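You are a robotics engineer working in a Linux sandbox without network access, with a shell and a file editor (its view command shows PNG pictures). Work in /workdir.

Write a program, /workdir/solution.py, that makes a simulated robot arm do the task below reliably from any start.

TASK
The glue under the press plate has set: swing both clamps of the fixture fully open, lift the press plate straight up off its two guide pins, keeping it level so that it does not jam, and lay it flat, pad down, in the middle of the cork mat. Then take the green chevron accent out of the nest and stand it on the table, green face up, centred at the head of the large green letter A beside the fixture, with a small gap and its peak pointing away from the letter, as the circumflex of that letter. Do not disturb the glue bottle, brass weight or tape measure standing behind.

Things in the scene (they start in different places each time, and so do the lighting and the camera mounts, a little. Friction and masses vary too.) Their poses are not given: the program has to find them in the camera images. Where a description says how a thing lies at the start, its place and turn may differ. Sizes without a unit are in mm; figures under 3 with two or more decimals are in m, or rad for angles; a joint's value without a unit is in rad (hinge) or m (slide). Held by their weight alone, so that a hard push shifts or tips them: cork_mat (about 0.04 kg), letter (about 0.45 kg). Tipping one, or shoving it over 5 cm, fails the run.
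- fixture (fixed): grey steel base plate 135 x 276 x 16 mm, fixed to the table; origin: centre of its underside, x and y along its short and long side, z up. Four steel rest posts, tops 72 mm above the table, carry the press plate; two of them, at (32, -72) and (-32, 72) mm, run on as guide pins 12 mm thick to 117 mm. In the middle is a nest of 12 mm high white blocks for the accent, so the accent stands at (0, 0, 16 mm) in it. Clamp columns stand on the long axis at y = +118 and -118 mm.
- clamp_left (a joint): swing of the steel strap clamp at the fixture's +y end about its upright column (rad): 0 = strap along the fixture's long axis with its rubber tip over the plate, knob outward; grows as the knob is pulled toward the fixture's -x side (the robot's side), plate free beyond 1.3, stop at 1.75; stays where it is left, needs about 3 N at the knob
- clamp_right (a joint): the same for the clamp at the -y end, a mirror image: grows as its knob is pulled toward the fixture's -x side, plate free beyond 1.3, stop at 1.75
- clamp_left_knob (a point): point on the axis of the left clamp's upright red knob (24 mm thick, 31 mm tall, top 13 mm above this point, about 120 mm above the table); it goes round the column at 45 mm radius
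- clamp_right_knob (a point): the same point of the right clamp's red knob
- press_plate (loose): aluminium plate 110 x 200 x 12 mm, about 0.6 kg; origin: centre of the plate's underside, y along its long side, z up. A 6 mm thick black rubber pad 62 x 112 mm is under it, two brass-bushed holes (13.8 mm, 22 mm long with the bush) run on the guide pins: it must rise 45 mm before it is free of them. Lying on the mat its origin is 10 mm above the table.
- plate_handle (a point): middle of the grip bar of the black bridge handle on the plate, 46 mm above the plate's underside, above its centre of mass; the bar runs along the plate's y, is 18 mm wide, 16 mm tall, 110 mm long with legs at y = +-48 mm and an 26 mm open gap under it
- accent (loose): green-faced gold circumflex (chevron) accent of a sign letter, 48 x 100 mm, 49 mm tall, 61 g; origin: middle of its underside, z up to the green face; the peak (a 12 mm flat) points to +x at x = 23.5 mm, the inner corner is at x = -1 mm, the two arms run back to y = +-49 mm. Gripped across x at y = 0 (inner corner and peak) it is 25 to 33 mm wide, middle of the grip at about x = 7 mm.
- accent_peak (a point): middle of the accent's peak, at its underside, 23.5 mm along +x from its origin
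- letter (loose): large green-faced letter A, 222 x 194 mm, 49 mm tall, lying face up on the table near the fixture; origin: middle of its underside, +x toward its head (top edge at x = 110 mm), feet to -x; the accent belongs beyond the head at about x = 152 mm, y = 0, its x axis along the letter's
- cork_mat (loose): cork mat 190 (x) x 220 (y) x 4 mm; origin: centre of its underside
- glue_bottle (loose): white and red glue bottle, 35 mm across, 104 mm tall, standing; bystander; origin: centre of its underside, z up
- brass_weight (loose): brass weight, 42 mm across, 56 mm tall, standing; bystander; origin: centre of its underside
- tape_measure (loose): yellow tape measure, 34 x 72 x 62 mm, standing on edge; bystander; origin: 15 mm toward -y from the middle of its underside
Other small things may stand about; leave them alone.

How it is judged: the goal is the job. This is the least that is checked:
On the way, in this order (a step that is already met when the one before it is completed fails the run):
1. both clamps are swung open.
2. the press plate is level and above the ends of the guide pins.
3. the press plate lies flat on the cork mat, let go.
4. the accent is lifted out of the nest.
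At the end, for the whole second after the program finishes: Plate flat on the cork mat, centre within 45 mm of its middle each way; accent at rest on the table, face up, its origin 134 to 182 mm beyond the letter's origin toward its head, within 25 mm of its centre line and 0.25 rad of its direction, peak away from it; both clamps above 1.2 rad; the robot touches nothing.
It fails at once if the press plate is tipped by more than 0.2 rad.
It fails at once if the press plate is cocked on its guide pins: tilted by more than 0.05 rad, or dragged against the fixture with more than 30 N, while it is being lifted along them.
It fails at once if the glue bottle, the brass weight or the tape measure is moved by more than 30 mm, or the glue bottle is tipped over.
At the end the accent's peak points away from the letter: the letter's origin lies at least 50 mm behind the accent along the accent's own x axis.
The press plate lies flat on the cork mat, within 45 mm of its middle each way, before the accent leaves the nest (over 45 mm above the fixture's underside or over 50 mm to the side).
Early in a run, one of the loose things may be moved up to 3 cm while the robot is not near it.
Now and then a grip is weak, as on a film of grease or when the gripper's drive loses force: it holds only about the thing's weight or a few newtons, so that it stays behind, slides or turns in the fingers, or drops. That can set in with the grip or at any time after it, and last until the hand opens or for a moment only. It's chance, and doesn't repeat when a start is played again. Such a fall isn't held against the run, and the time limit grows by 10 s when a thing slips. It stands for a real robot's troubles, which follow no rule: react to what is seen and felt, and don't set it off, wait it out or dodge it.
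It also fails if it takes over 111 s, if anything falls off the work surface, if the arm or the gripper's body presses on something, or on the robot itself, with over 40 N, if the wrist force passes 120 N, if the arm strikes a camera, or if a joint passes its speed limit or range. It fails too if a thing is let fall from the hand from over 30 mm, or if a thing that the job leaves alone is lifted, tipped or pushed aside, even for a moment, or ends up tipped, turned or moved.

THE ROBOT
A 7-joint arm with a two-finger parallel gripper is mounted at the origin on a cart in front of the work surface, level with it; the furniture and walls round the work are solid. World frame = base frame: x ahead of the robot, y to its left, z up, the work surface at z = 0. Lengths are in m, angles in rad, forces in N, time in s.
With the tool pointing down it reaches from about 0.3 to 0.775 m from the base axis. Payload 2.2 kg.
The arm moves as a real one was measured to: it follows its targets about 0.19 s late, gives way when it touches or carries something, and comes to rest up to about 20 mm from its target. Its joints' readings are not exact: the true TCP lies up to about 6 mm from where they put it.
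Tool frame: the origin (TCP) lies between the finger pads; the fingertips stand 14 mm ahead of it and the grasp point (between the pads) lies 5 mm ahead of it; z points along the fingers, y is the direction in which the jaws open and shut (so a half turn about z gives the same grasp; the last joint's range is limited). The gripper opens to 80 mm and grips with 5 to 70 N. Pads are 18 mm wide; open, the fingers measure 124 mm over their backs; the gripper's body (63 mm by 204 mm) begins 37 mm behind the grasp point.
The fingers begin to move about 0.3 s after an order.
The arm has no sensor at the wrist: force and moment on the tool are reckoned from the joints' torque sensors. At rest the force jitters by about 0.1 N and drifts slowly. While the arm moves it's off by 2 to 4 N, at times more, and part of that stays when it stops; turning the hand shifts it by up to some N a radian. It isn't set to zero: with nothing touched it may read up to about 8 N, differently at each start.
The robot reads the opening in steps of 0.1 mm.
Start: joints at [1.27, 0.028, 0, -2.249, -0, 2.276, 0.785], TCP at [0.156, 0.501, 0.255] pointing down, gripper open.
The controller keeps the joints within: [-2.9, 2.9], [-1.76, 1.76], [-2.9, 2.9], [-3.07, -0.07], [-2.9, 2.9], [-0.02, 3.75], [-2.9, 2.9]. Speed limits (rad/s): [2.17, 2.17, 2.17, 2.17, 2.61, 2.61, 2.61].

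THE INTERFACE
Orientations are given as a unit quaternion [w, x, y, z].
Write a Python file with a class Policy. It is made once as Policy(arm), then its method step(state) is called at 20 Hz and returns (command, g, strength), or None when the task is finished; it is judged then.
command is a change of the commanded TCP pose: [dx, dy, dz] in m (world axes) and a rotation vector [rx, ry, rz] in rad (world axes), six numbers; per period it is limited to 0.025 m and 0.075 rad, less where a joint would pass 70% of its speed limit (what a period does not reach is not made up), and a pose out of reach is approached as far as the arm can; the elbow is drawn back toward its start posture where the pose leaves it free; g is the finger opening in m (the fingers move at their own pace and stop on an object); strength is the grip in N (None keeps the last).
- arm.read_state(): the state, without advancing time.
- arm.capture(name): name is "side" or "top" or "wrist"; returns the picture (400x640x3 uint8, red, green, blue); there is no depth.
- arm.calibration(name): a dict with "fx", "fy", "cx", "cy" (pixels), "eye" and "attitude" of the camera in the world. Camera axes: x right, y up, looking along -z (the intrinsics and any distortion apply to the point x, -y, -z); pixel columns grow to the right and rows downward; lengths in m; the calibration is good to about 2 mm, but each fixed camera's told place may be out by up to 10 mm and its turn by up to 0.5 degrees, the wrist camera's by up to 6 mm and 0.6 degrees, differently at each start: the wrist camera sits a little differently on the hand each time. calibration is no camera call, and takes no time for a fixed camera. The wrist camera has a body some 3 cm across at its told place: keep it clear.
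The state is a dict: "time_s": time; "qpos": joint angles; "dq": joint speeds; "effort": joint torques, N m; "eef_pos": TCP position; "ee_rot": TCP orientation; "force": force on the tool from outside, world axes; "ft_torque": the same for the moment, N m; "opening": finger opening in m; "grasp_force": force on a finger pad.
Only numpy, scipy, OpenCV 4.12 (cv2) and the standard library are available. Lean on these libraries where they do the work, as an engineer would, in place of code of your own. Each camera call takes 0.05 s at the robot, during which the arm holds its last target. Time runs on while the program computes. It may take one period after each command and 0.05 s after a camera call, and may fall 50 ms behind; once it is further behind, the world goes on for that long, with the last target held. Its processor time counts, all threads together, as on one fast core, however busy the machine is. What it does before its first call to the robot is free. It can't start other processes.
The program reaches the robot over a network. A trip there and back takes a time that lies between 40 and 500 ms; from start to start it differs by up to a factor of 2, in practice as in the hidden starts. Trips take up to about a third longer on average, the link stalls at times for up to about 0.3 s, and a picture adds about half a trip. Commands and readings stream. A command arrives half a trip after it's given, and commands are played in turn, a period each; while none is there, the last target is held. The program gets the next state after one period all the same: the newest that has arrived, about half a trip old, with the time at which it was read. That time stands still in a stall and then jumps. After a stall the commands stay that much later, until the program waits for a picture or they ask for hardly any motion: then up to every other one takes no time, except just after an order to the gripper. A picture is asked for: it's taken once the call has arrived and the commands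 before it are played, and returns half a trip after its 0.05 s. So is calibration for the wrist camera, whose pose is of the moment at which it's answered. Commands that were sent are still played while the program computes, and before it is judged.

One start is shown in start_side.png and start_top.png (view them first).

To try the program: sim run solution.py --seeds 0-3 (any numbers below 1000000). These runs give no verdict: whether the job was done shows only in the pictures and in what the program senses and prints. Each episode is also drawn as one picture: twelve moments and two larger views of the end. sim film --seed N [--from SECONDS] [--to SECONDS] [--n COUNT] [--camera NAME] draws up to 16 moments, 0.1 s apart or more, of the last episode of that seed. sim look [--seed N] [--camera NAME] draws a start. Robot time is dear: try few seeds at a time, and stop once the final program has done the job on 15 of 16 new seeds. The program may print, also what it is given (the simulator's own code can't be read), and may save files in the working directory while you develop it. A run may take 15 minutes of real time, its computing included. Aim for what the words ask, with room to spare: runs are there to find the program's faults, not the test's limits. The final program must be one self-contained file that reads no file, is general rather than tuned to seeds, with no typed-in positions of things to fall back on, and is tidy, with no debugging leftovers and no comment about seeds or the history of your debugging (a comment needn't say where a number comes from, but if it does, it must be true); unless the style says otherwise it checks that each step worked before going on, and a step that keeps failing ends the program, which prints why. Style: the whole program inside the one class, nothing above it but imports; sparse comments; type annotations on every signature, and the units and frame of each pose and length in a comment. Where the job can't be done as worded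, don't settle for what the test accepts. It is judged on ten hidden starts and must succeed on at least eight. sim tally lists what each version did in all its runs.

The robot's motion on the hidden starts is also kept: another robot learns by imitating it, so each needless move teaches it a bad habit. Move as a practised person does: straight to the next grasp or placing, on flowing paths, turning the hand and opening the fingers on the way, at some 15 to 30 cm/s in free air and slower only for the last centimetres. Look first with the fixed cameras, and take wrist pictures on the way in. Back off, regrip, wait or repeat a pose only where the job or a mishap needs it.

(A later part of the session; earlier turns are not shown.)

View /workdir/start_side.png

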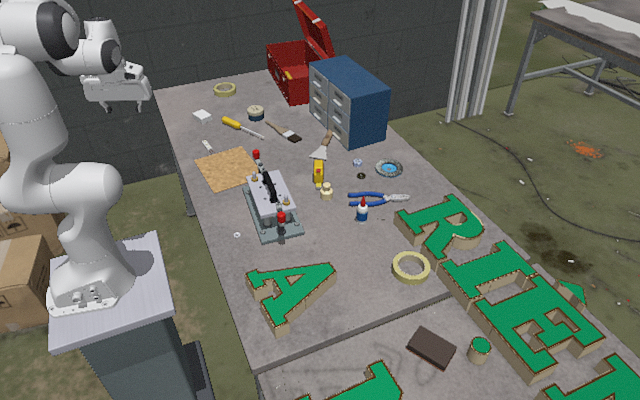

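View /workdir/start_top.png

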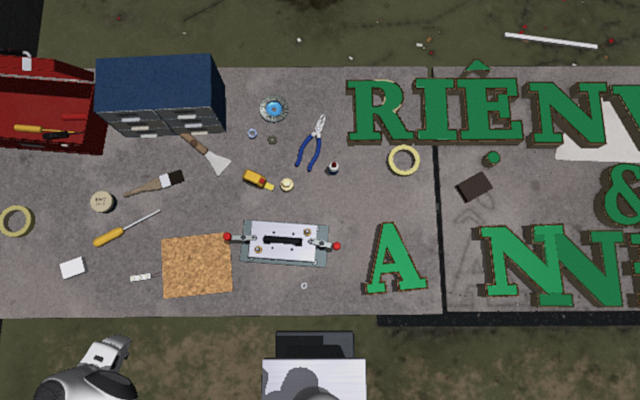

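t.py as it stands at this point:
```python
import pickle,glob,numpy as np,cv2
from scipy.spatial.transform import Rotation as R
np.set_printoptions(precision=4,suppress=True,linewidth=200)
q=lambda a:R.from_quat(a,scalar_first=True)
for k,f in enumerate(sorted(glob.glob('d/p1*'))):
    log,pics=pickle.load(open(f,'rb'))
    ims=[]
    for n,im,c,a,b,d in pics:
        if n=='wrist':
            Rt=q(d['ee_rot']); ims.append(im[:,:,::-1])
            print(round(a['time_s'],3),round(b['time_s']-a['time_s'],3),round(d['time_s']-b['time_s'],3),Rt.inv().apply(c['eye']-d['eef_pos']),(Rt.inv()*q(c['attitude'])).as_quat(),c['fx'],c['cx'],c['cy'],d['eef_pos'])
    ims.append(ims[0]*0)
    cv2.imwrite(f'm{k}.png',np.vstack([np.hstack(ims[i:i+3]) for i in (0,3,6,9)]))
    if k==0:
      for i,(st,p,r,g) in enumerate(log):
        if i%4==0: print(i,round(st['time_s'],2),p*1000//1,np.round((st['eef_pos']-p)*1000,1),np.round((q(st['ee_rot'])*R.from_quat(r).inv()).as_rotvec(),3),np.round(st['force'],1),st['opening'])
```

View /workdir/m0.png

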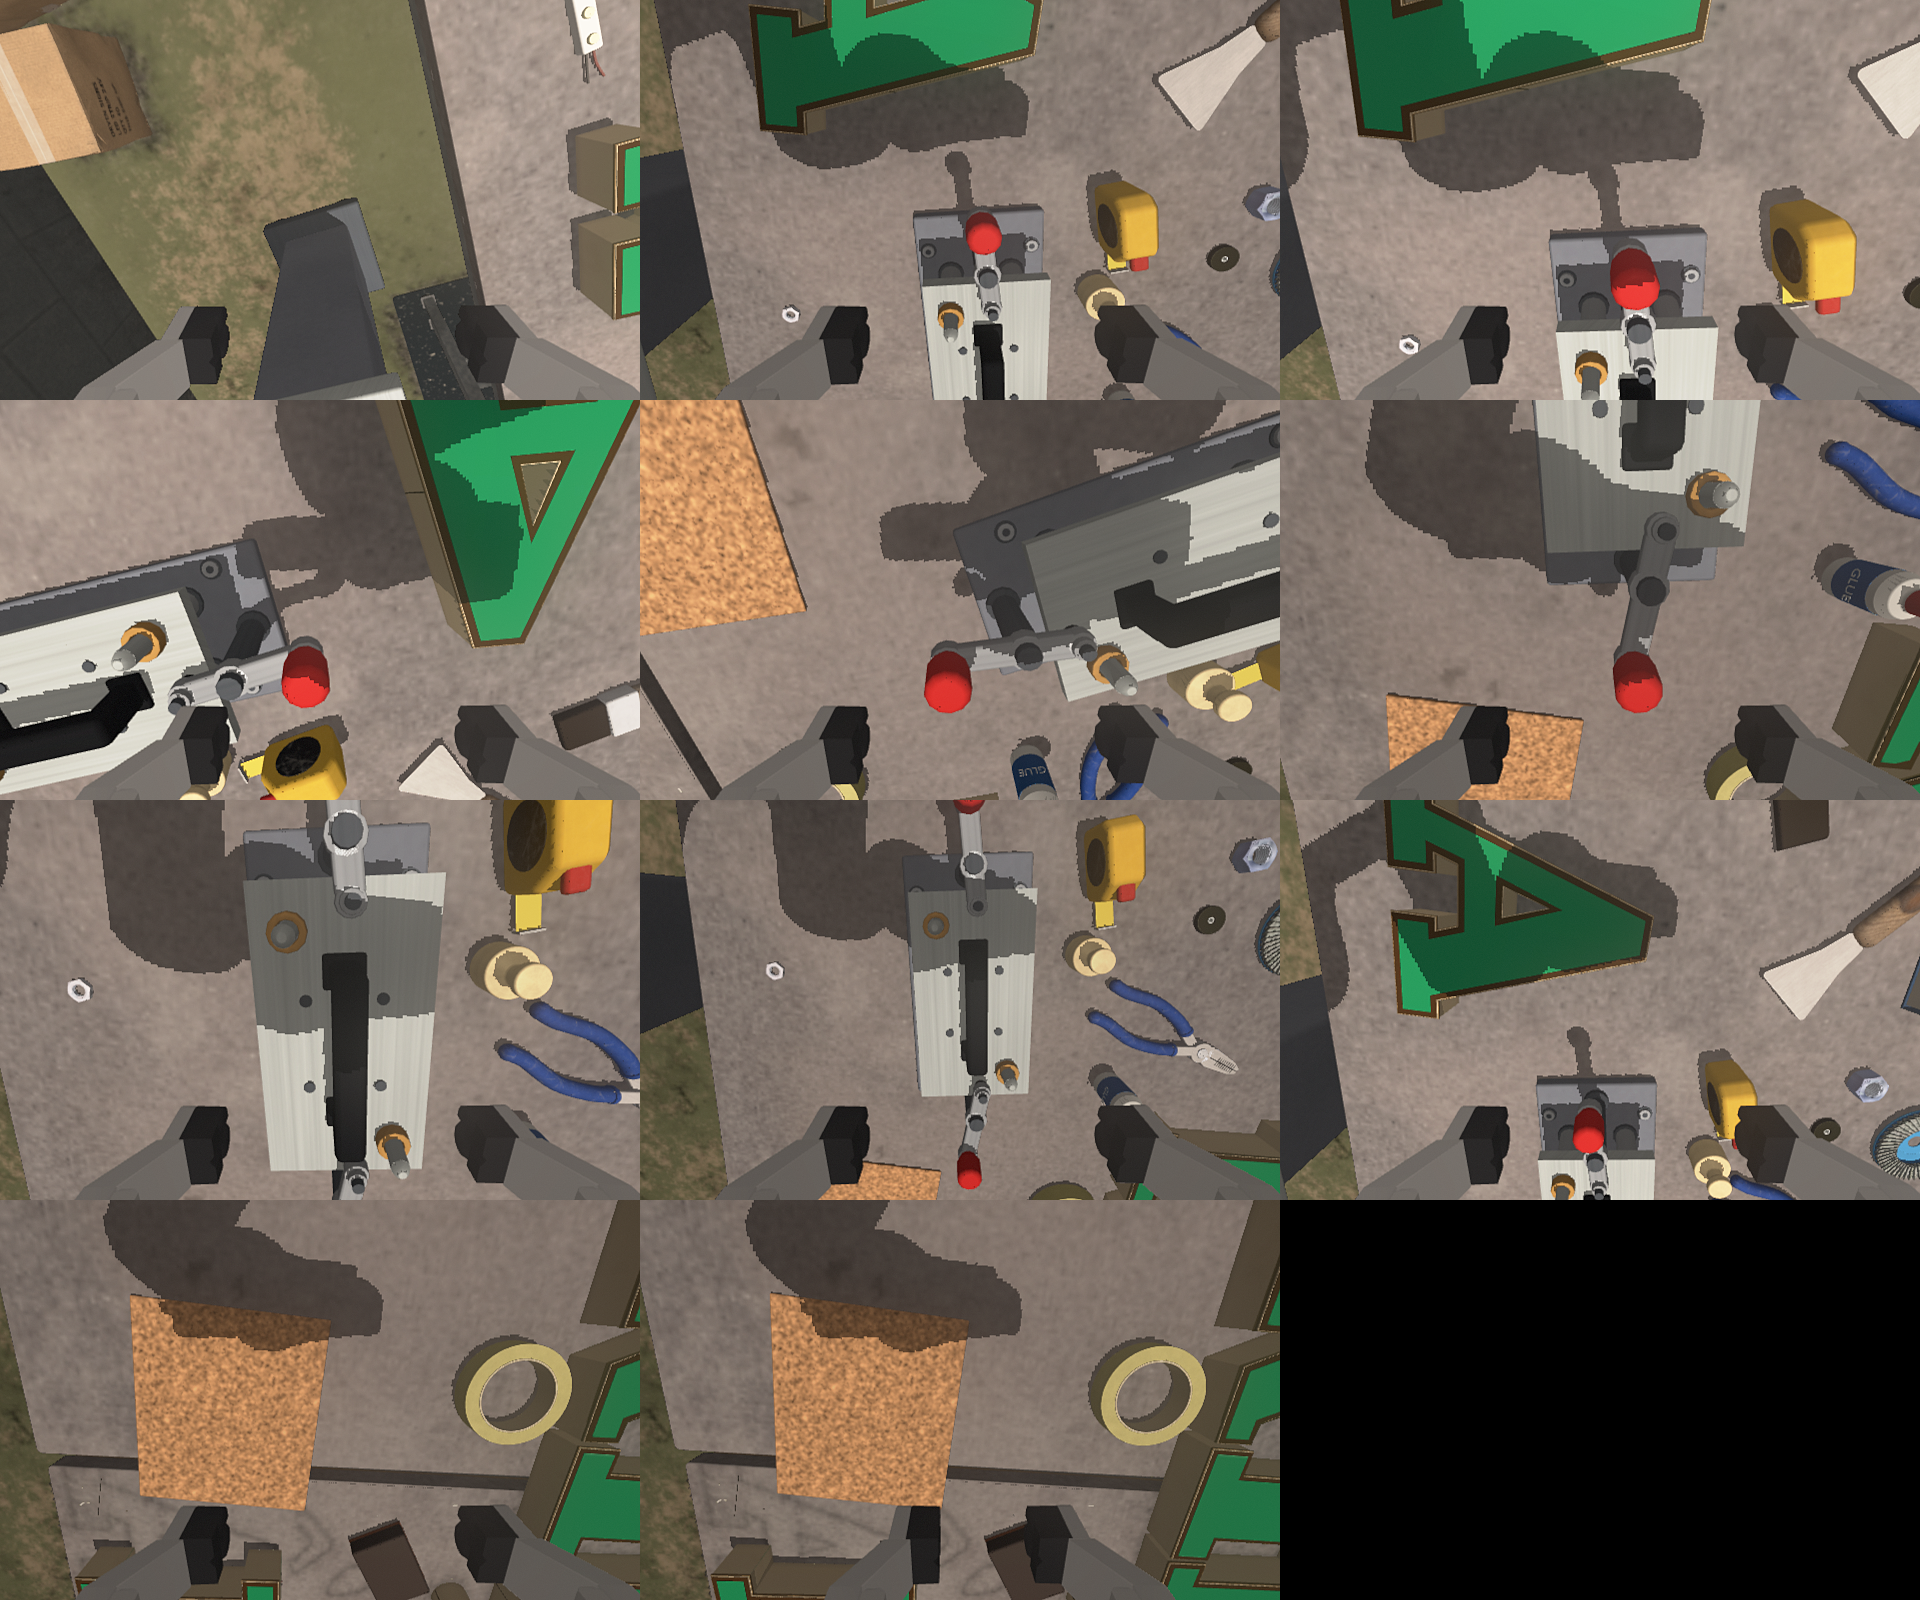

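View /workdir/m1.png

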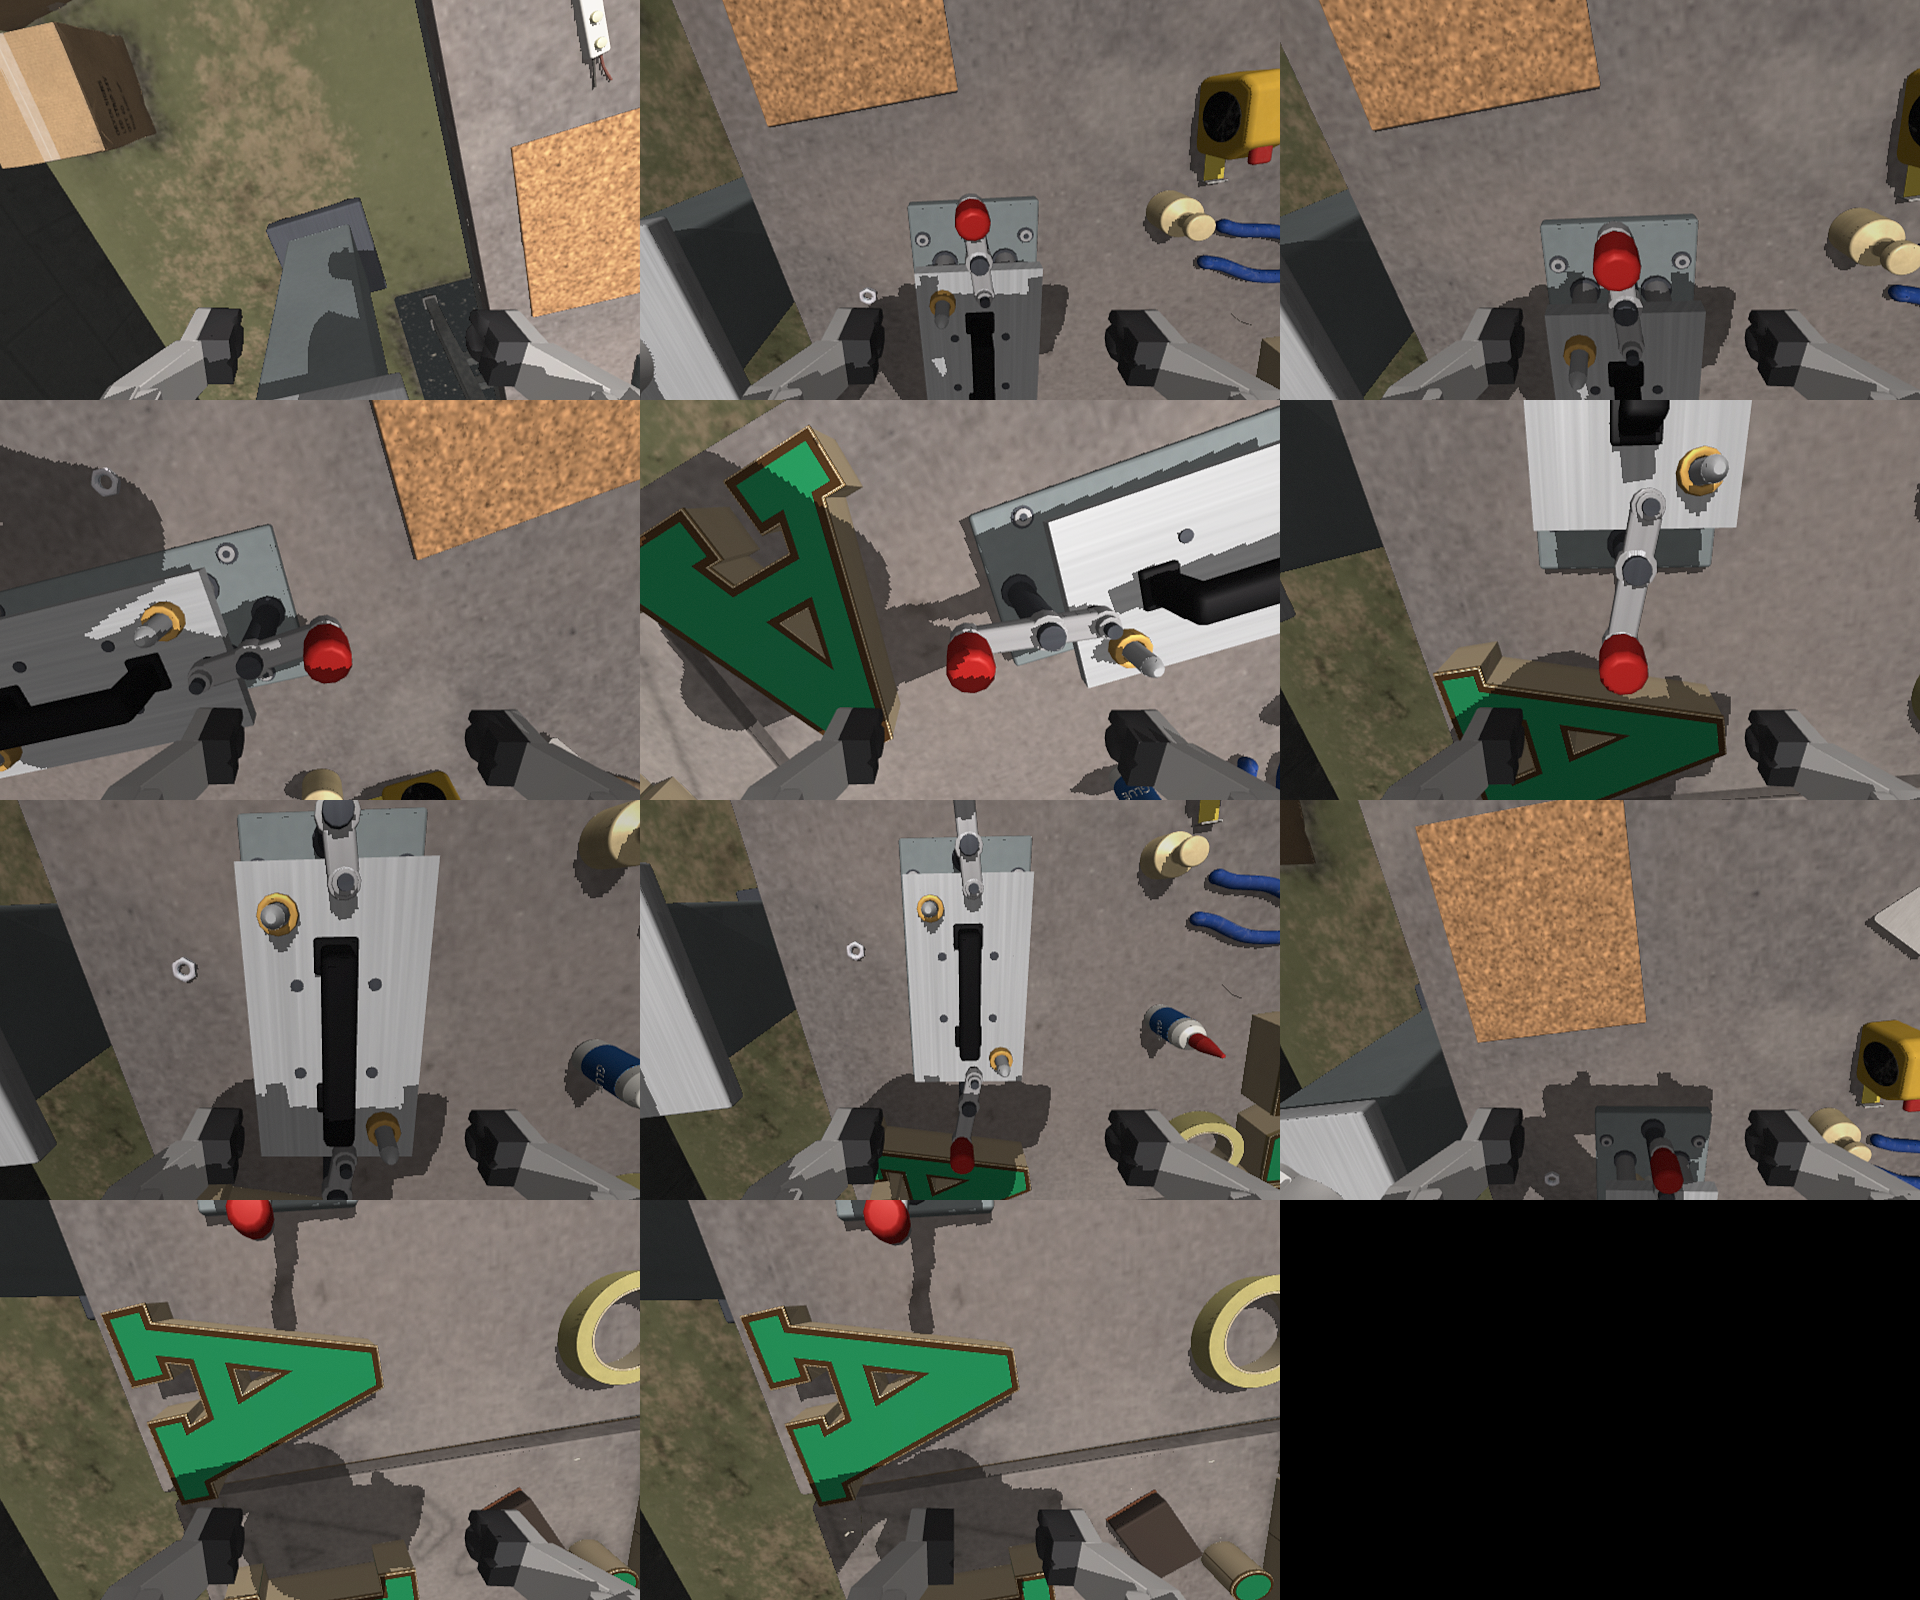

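```bash
cd /workdir; python3 -c "import matplotlib" ; cat > lib.py <<'E'
import pickle,glob,numpy as np,cv2
from scipy.spatial.transform import Rotation as R
from scipy.optimize import least_squares
np.set_printoptions(precision=4,suppress=True,linewidth=200)
q=lambda a:R.from_quat(a,scalar_first=True)
def proj(c,P):
    p=(np.atleast_2d(P)-c['eye'])@q(c['attitude']).as_matrix()
    return np.c_[c['cx']+c['fx']*p[:,0]/-p[:,2],c['cy']+c['fy']*p[:,1]/p[:,2]]
def back(c,uv,z):
    uv=np.atleast_2d(uv).astype(float)
    d=q(c['attitude']).apply(np.c_[(uv[:,0]-c['cx'])/c['fx'],-(uv[:,1]-c['cy'])/c['fy'],-np.ones(len(uv))]); return c['eye']+d*((z-c['eye'][2])/d[:,2])[:,None]
DH=[(0,.333,0),(0,0,-np.pi/2),(0,.316,np.pi/2),(.0825,0,np.pi/2),(-.0825,.384,-np.pi/2),(0,0,np.pi/2),(.088,0,np.pi/2)]
def fk(qq,L=.2104):
    T=np.eye(4);o=[];z=[]
    for (a,d,al),t in zip(DH,qq):
        ca,sa,ct,st=np.cos(al),np.sin(al),np.cos(t),np.sin(t)
        T=T@np.array([[ct,-st,0,a],[st*ca,ct*ca,-sa,-d*sa],[st*sa,ct*sa,ca,d*ca],[0,0,0,1]]);o.append(T[:3,3]);z.append(T[:3,2])
    p=T[:3,3]+L*T[:3,2];o=np.array(o);z=np.array(z)
    return p,T[:3,:3]@R.from_euler('z',-np.pi/4).as_matrix(),np.vstack([np.cross(z,p-o).T,z.T])
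def plot(series,fn,W=1800,H=200):
    rows=[]
    for name,t,ys in series:
        im=np.full((H,W,3),255,np.uint8); lo=min(np.min(y) for y in ys);hi=max(np.max(y) for y in ys)+1e-9
        X=lambda t_:(t_-t[0])/(t[-1]-t[0])*(W-1); Y=lambda y:(H-5)-(y-lo)/(hi-lo)*(H-10)
        for k in range(int(np.ceil(t[0])),int(t[-1])+1):
            cv2.line(im,(int(X(k)),0),(int(X(k)),H),(230,230,230));cv2.putText(im,str(k),(int(X(k)),H-3),0,.35,(120,120,120))
        cv2.line(im,(0,int(Y(0))),(W,int(Y(0))),(150,150,150));cv2.line(im,(0,0),(W,0),(0,0,0))
        for y,c in zip(ys,[(0,0,220),(0,150,0),(220,0,0),(0,0,0),(200,0,200)]): cv2.polylines(im,[np.c_[X(t),Y(y)].astype(np.int32)],False,c,1,cv2.LINE_AA)
        cv2.putText(im,f'{name} [{lo:.4f},{hi:.4f}]',(5,14),0,.5,(0,0,0));rows.append(im)
    cv2.imwrite(fn,np.vstack(rows))
E
cat > t.py <<'E'
from lib import *
log,pics=pickle.load(open(sorted(glob.glob('d/p1*'))[0],'rb'))
for i in (0,100,300): 
    p,Rm,J=fk(log[i][0]['qpos']);print(p-log[i][0]['eef_pos'],(R.from_matrix(Rm)*q(log[i][0]['ee_rot']).inv()).as_rotvec(),log[i][0]['qpos'])
qs=np.array([l[0]['qpos'] for l in log]);qc=[]
q0=np.array([1.27, 0.028, 0, -2.249, -0, 2.276, 0.785])
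for st,p,r,g in log:
    x=st['qpos'].copy()
    for _ in range(6):
        pp,Rm,J=fk(x); x+=np.linalg.pinv(J)@np.r_[p+[0.0002,0,0.0036]-pp,(R.from_quat(r)*R.from_matrix(Rm).inv()).as_rotvec()]
    qc.append(x)
qc=np.array(qc);t=np.arange(len(log))*.05
ser=[]
for j in range(7):
    qd=np.interp(t-.39,t,qc[:,j]); v=np.gradient(qd)/.05
    ser.append((f'j{j+1}',t,[qd-qs[:,j],np.clip(v,-.3,.3)*.05]))
plot(ser,'m.png')
im=[pics[i][1][290:400,60:620,::-1] for i in (3,11)]
log,pics=pickle.load(open(sorted(glob.glob('d/p1*'))[1],'rb'))
im+=[pics[i][1][290:400,60:620,::-1] for i in (3,11)]
cv2.imwrite('m0.png',cv2.resize(np.vstack(im),None,fx=3,fy=3,interpolation=cv2.INTER_NEAREST))
E
python3 t.py
```

View /workdir/m.png

View /workdir/m0.png

```text
[-0.     -0.     -0.0048] [0. 0. 0.] [ 1.2699  0.0346  0.0001 -2.2482  0.      2.2763  0.7854]
[-0.0001  0.     -0.0048] [ 0. -0.  0.] [ 0.4884  0.3539 -0.1332 -1.9829  0.0786  2.3164 -0.5798]
[-0.      0.0001 -0.0048] [ 0. -0.  0.] [-0.0625  0.3626 -0.1207 -1.9717  0.078   2.3221 -1.1498]
Traceback (most recent call last):
  File "<string>", line 1, in <module>
    import matplotlib
ModuleNotFoundError: No module named 'matplotlib'
```

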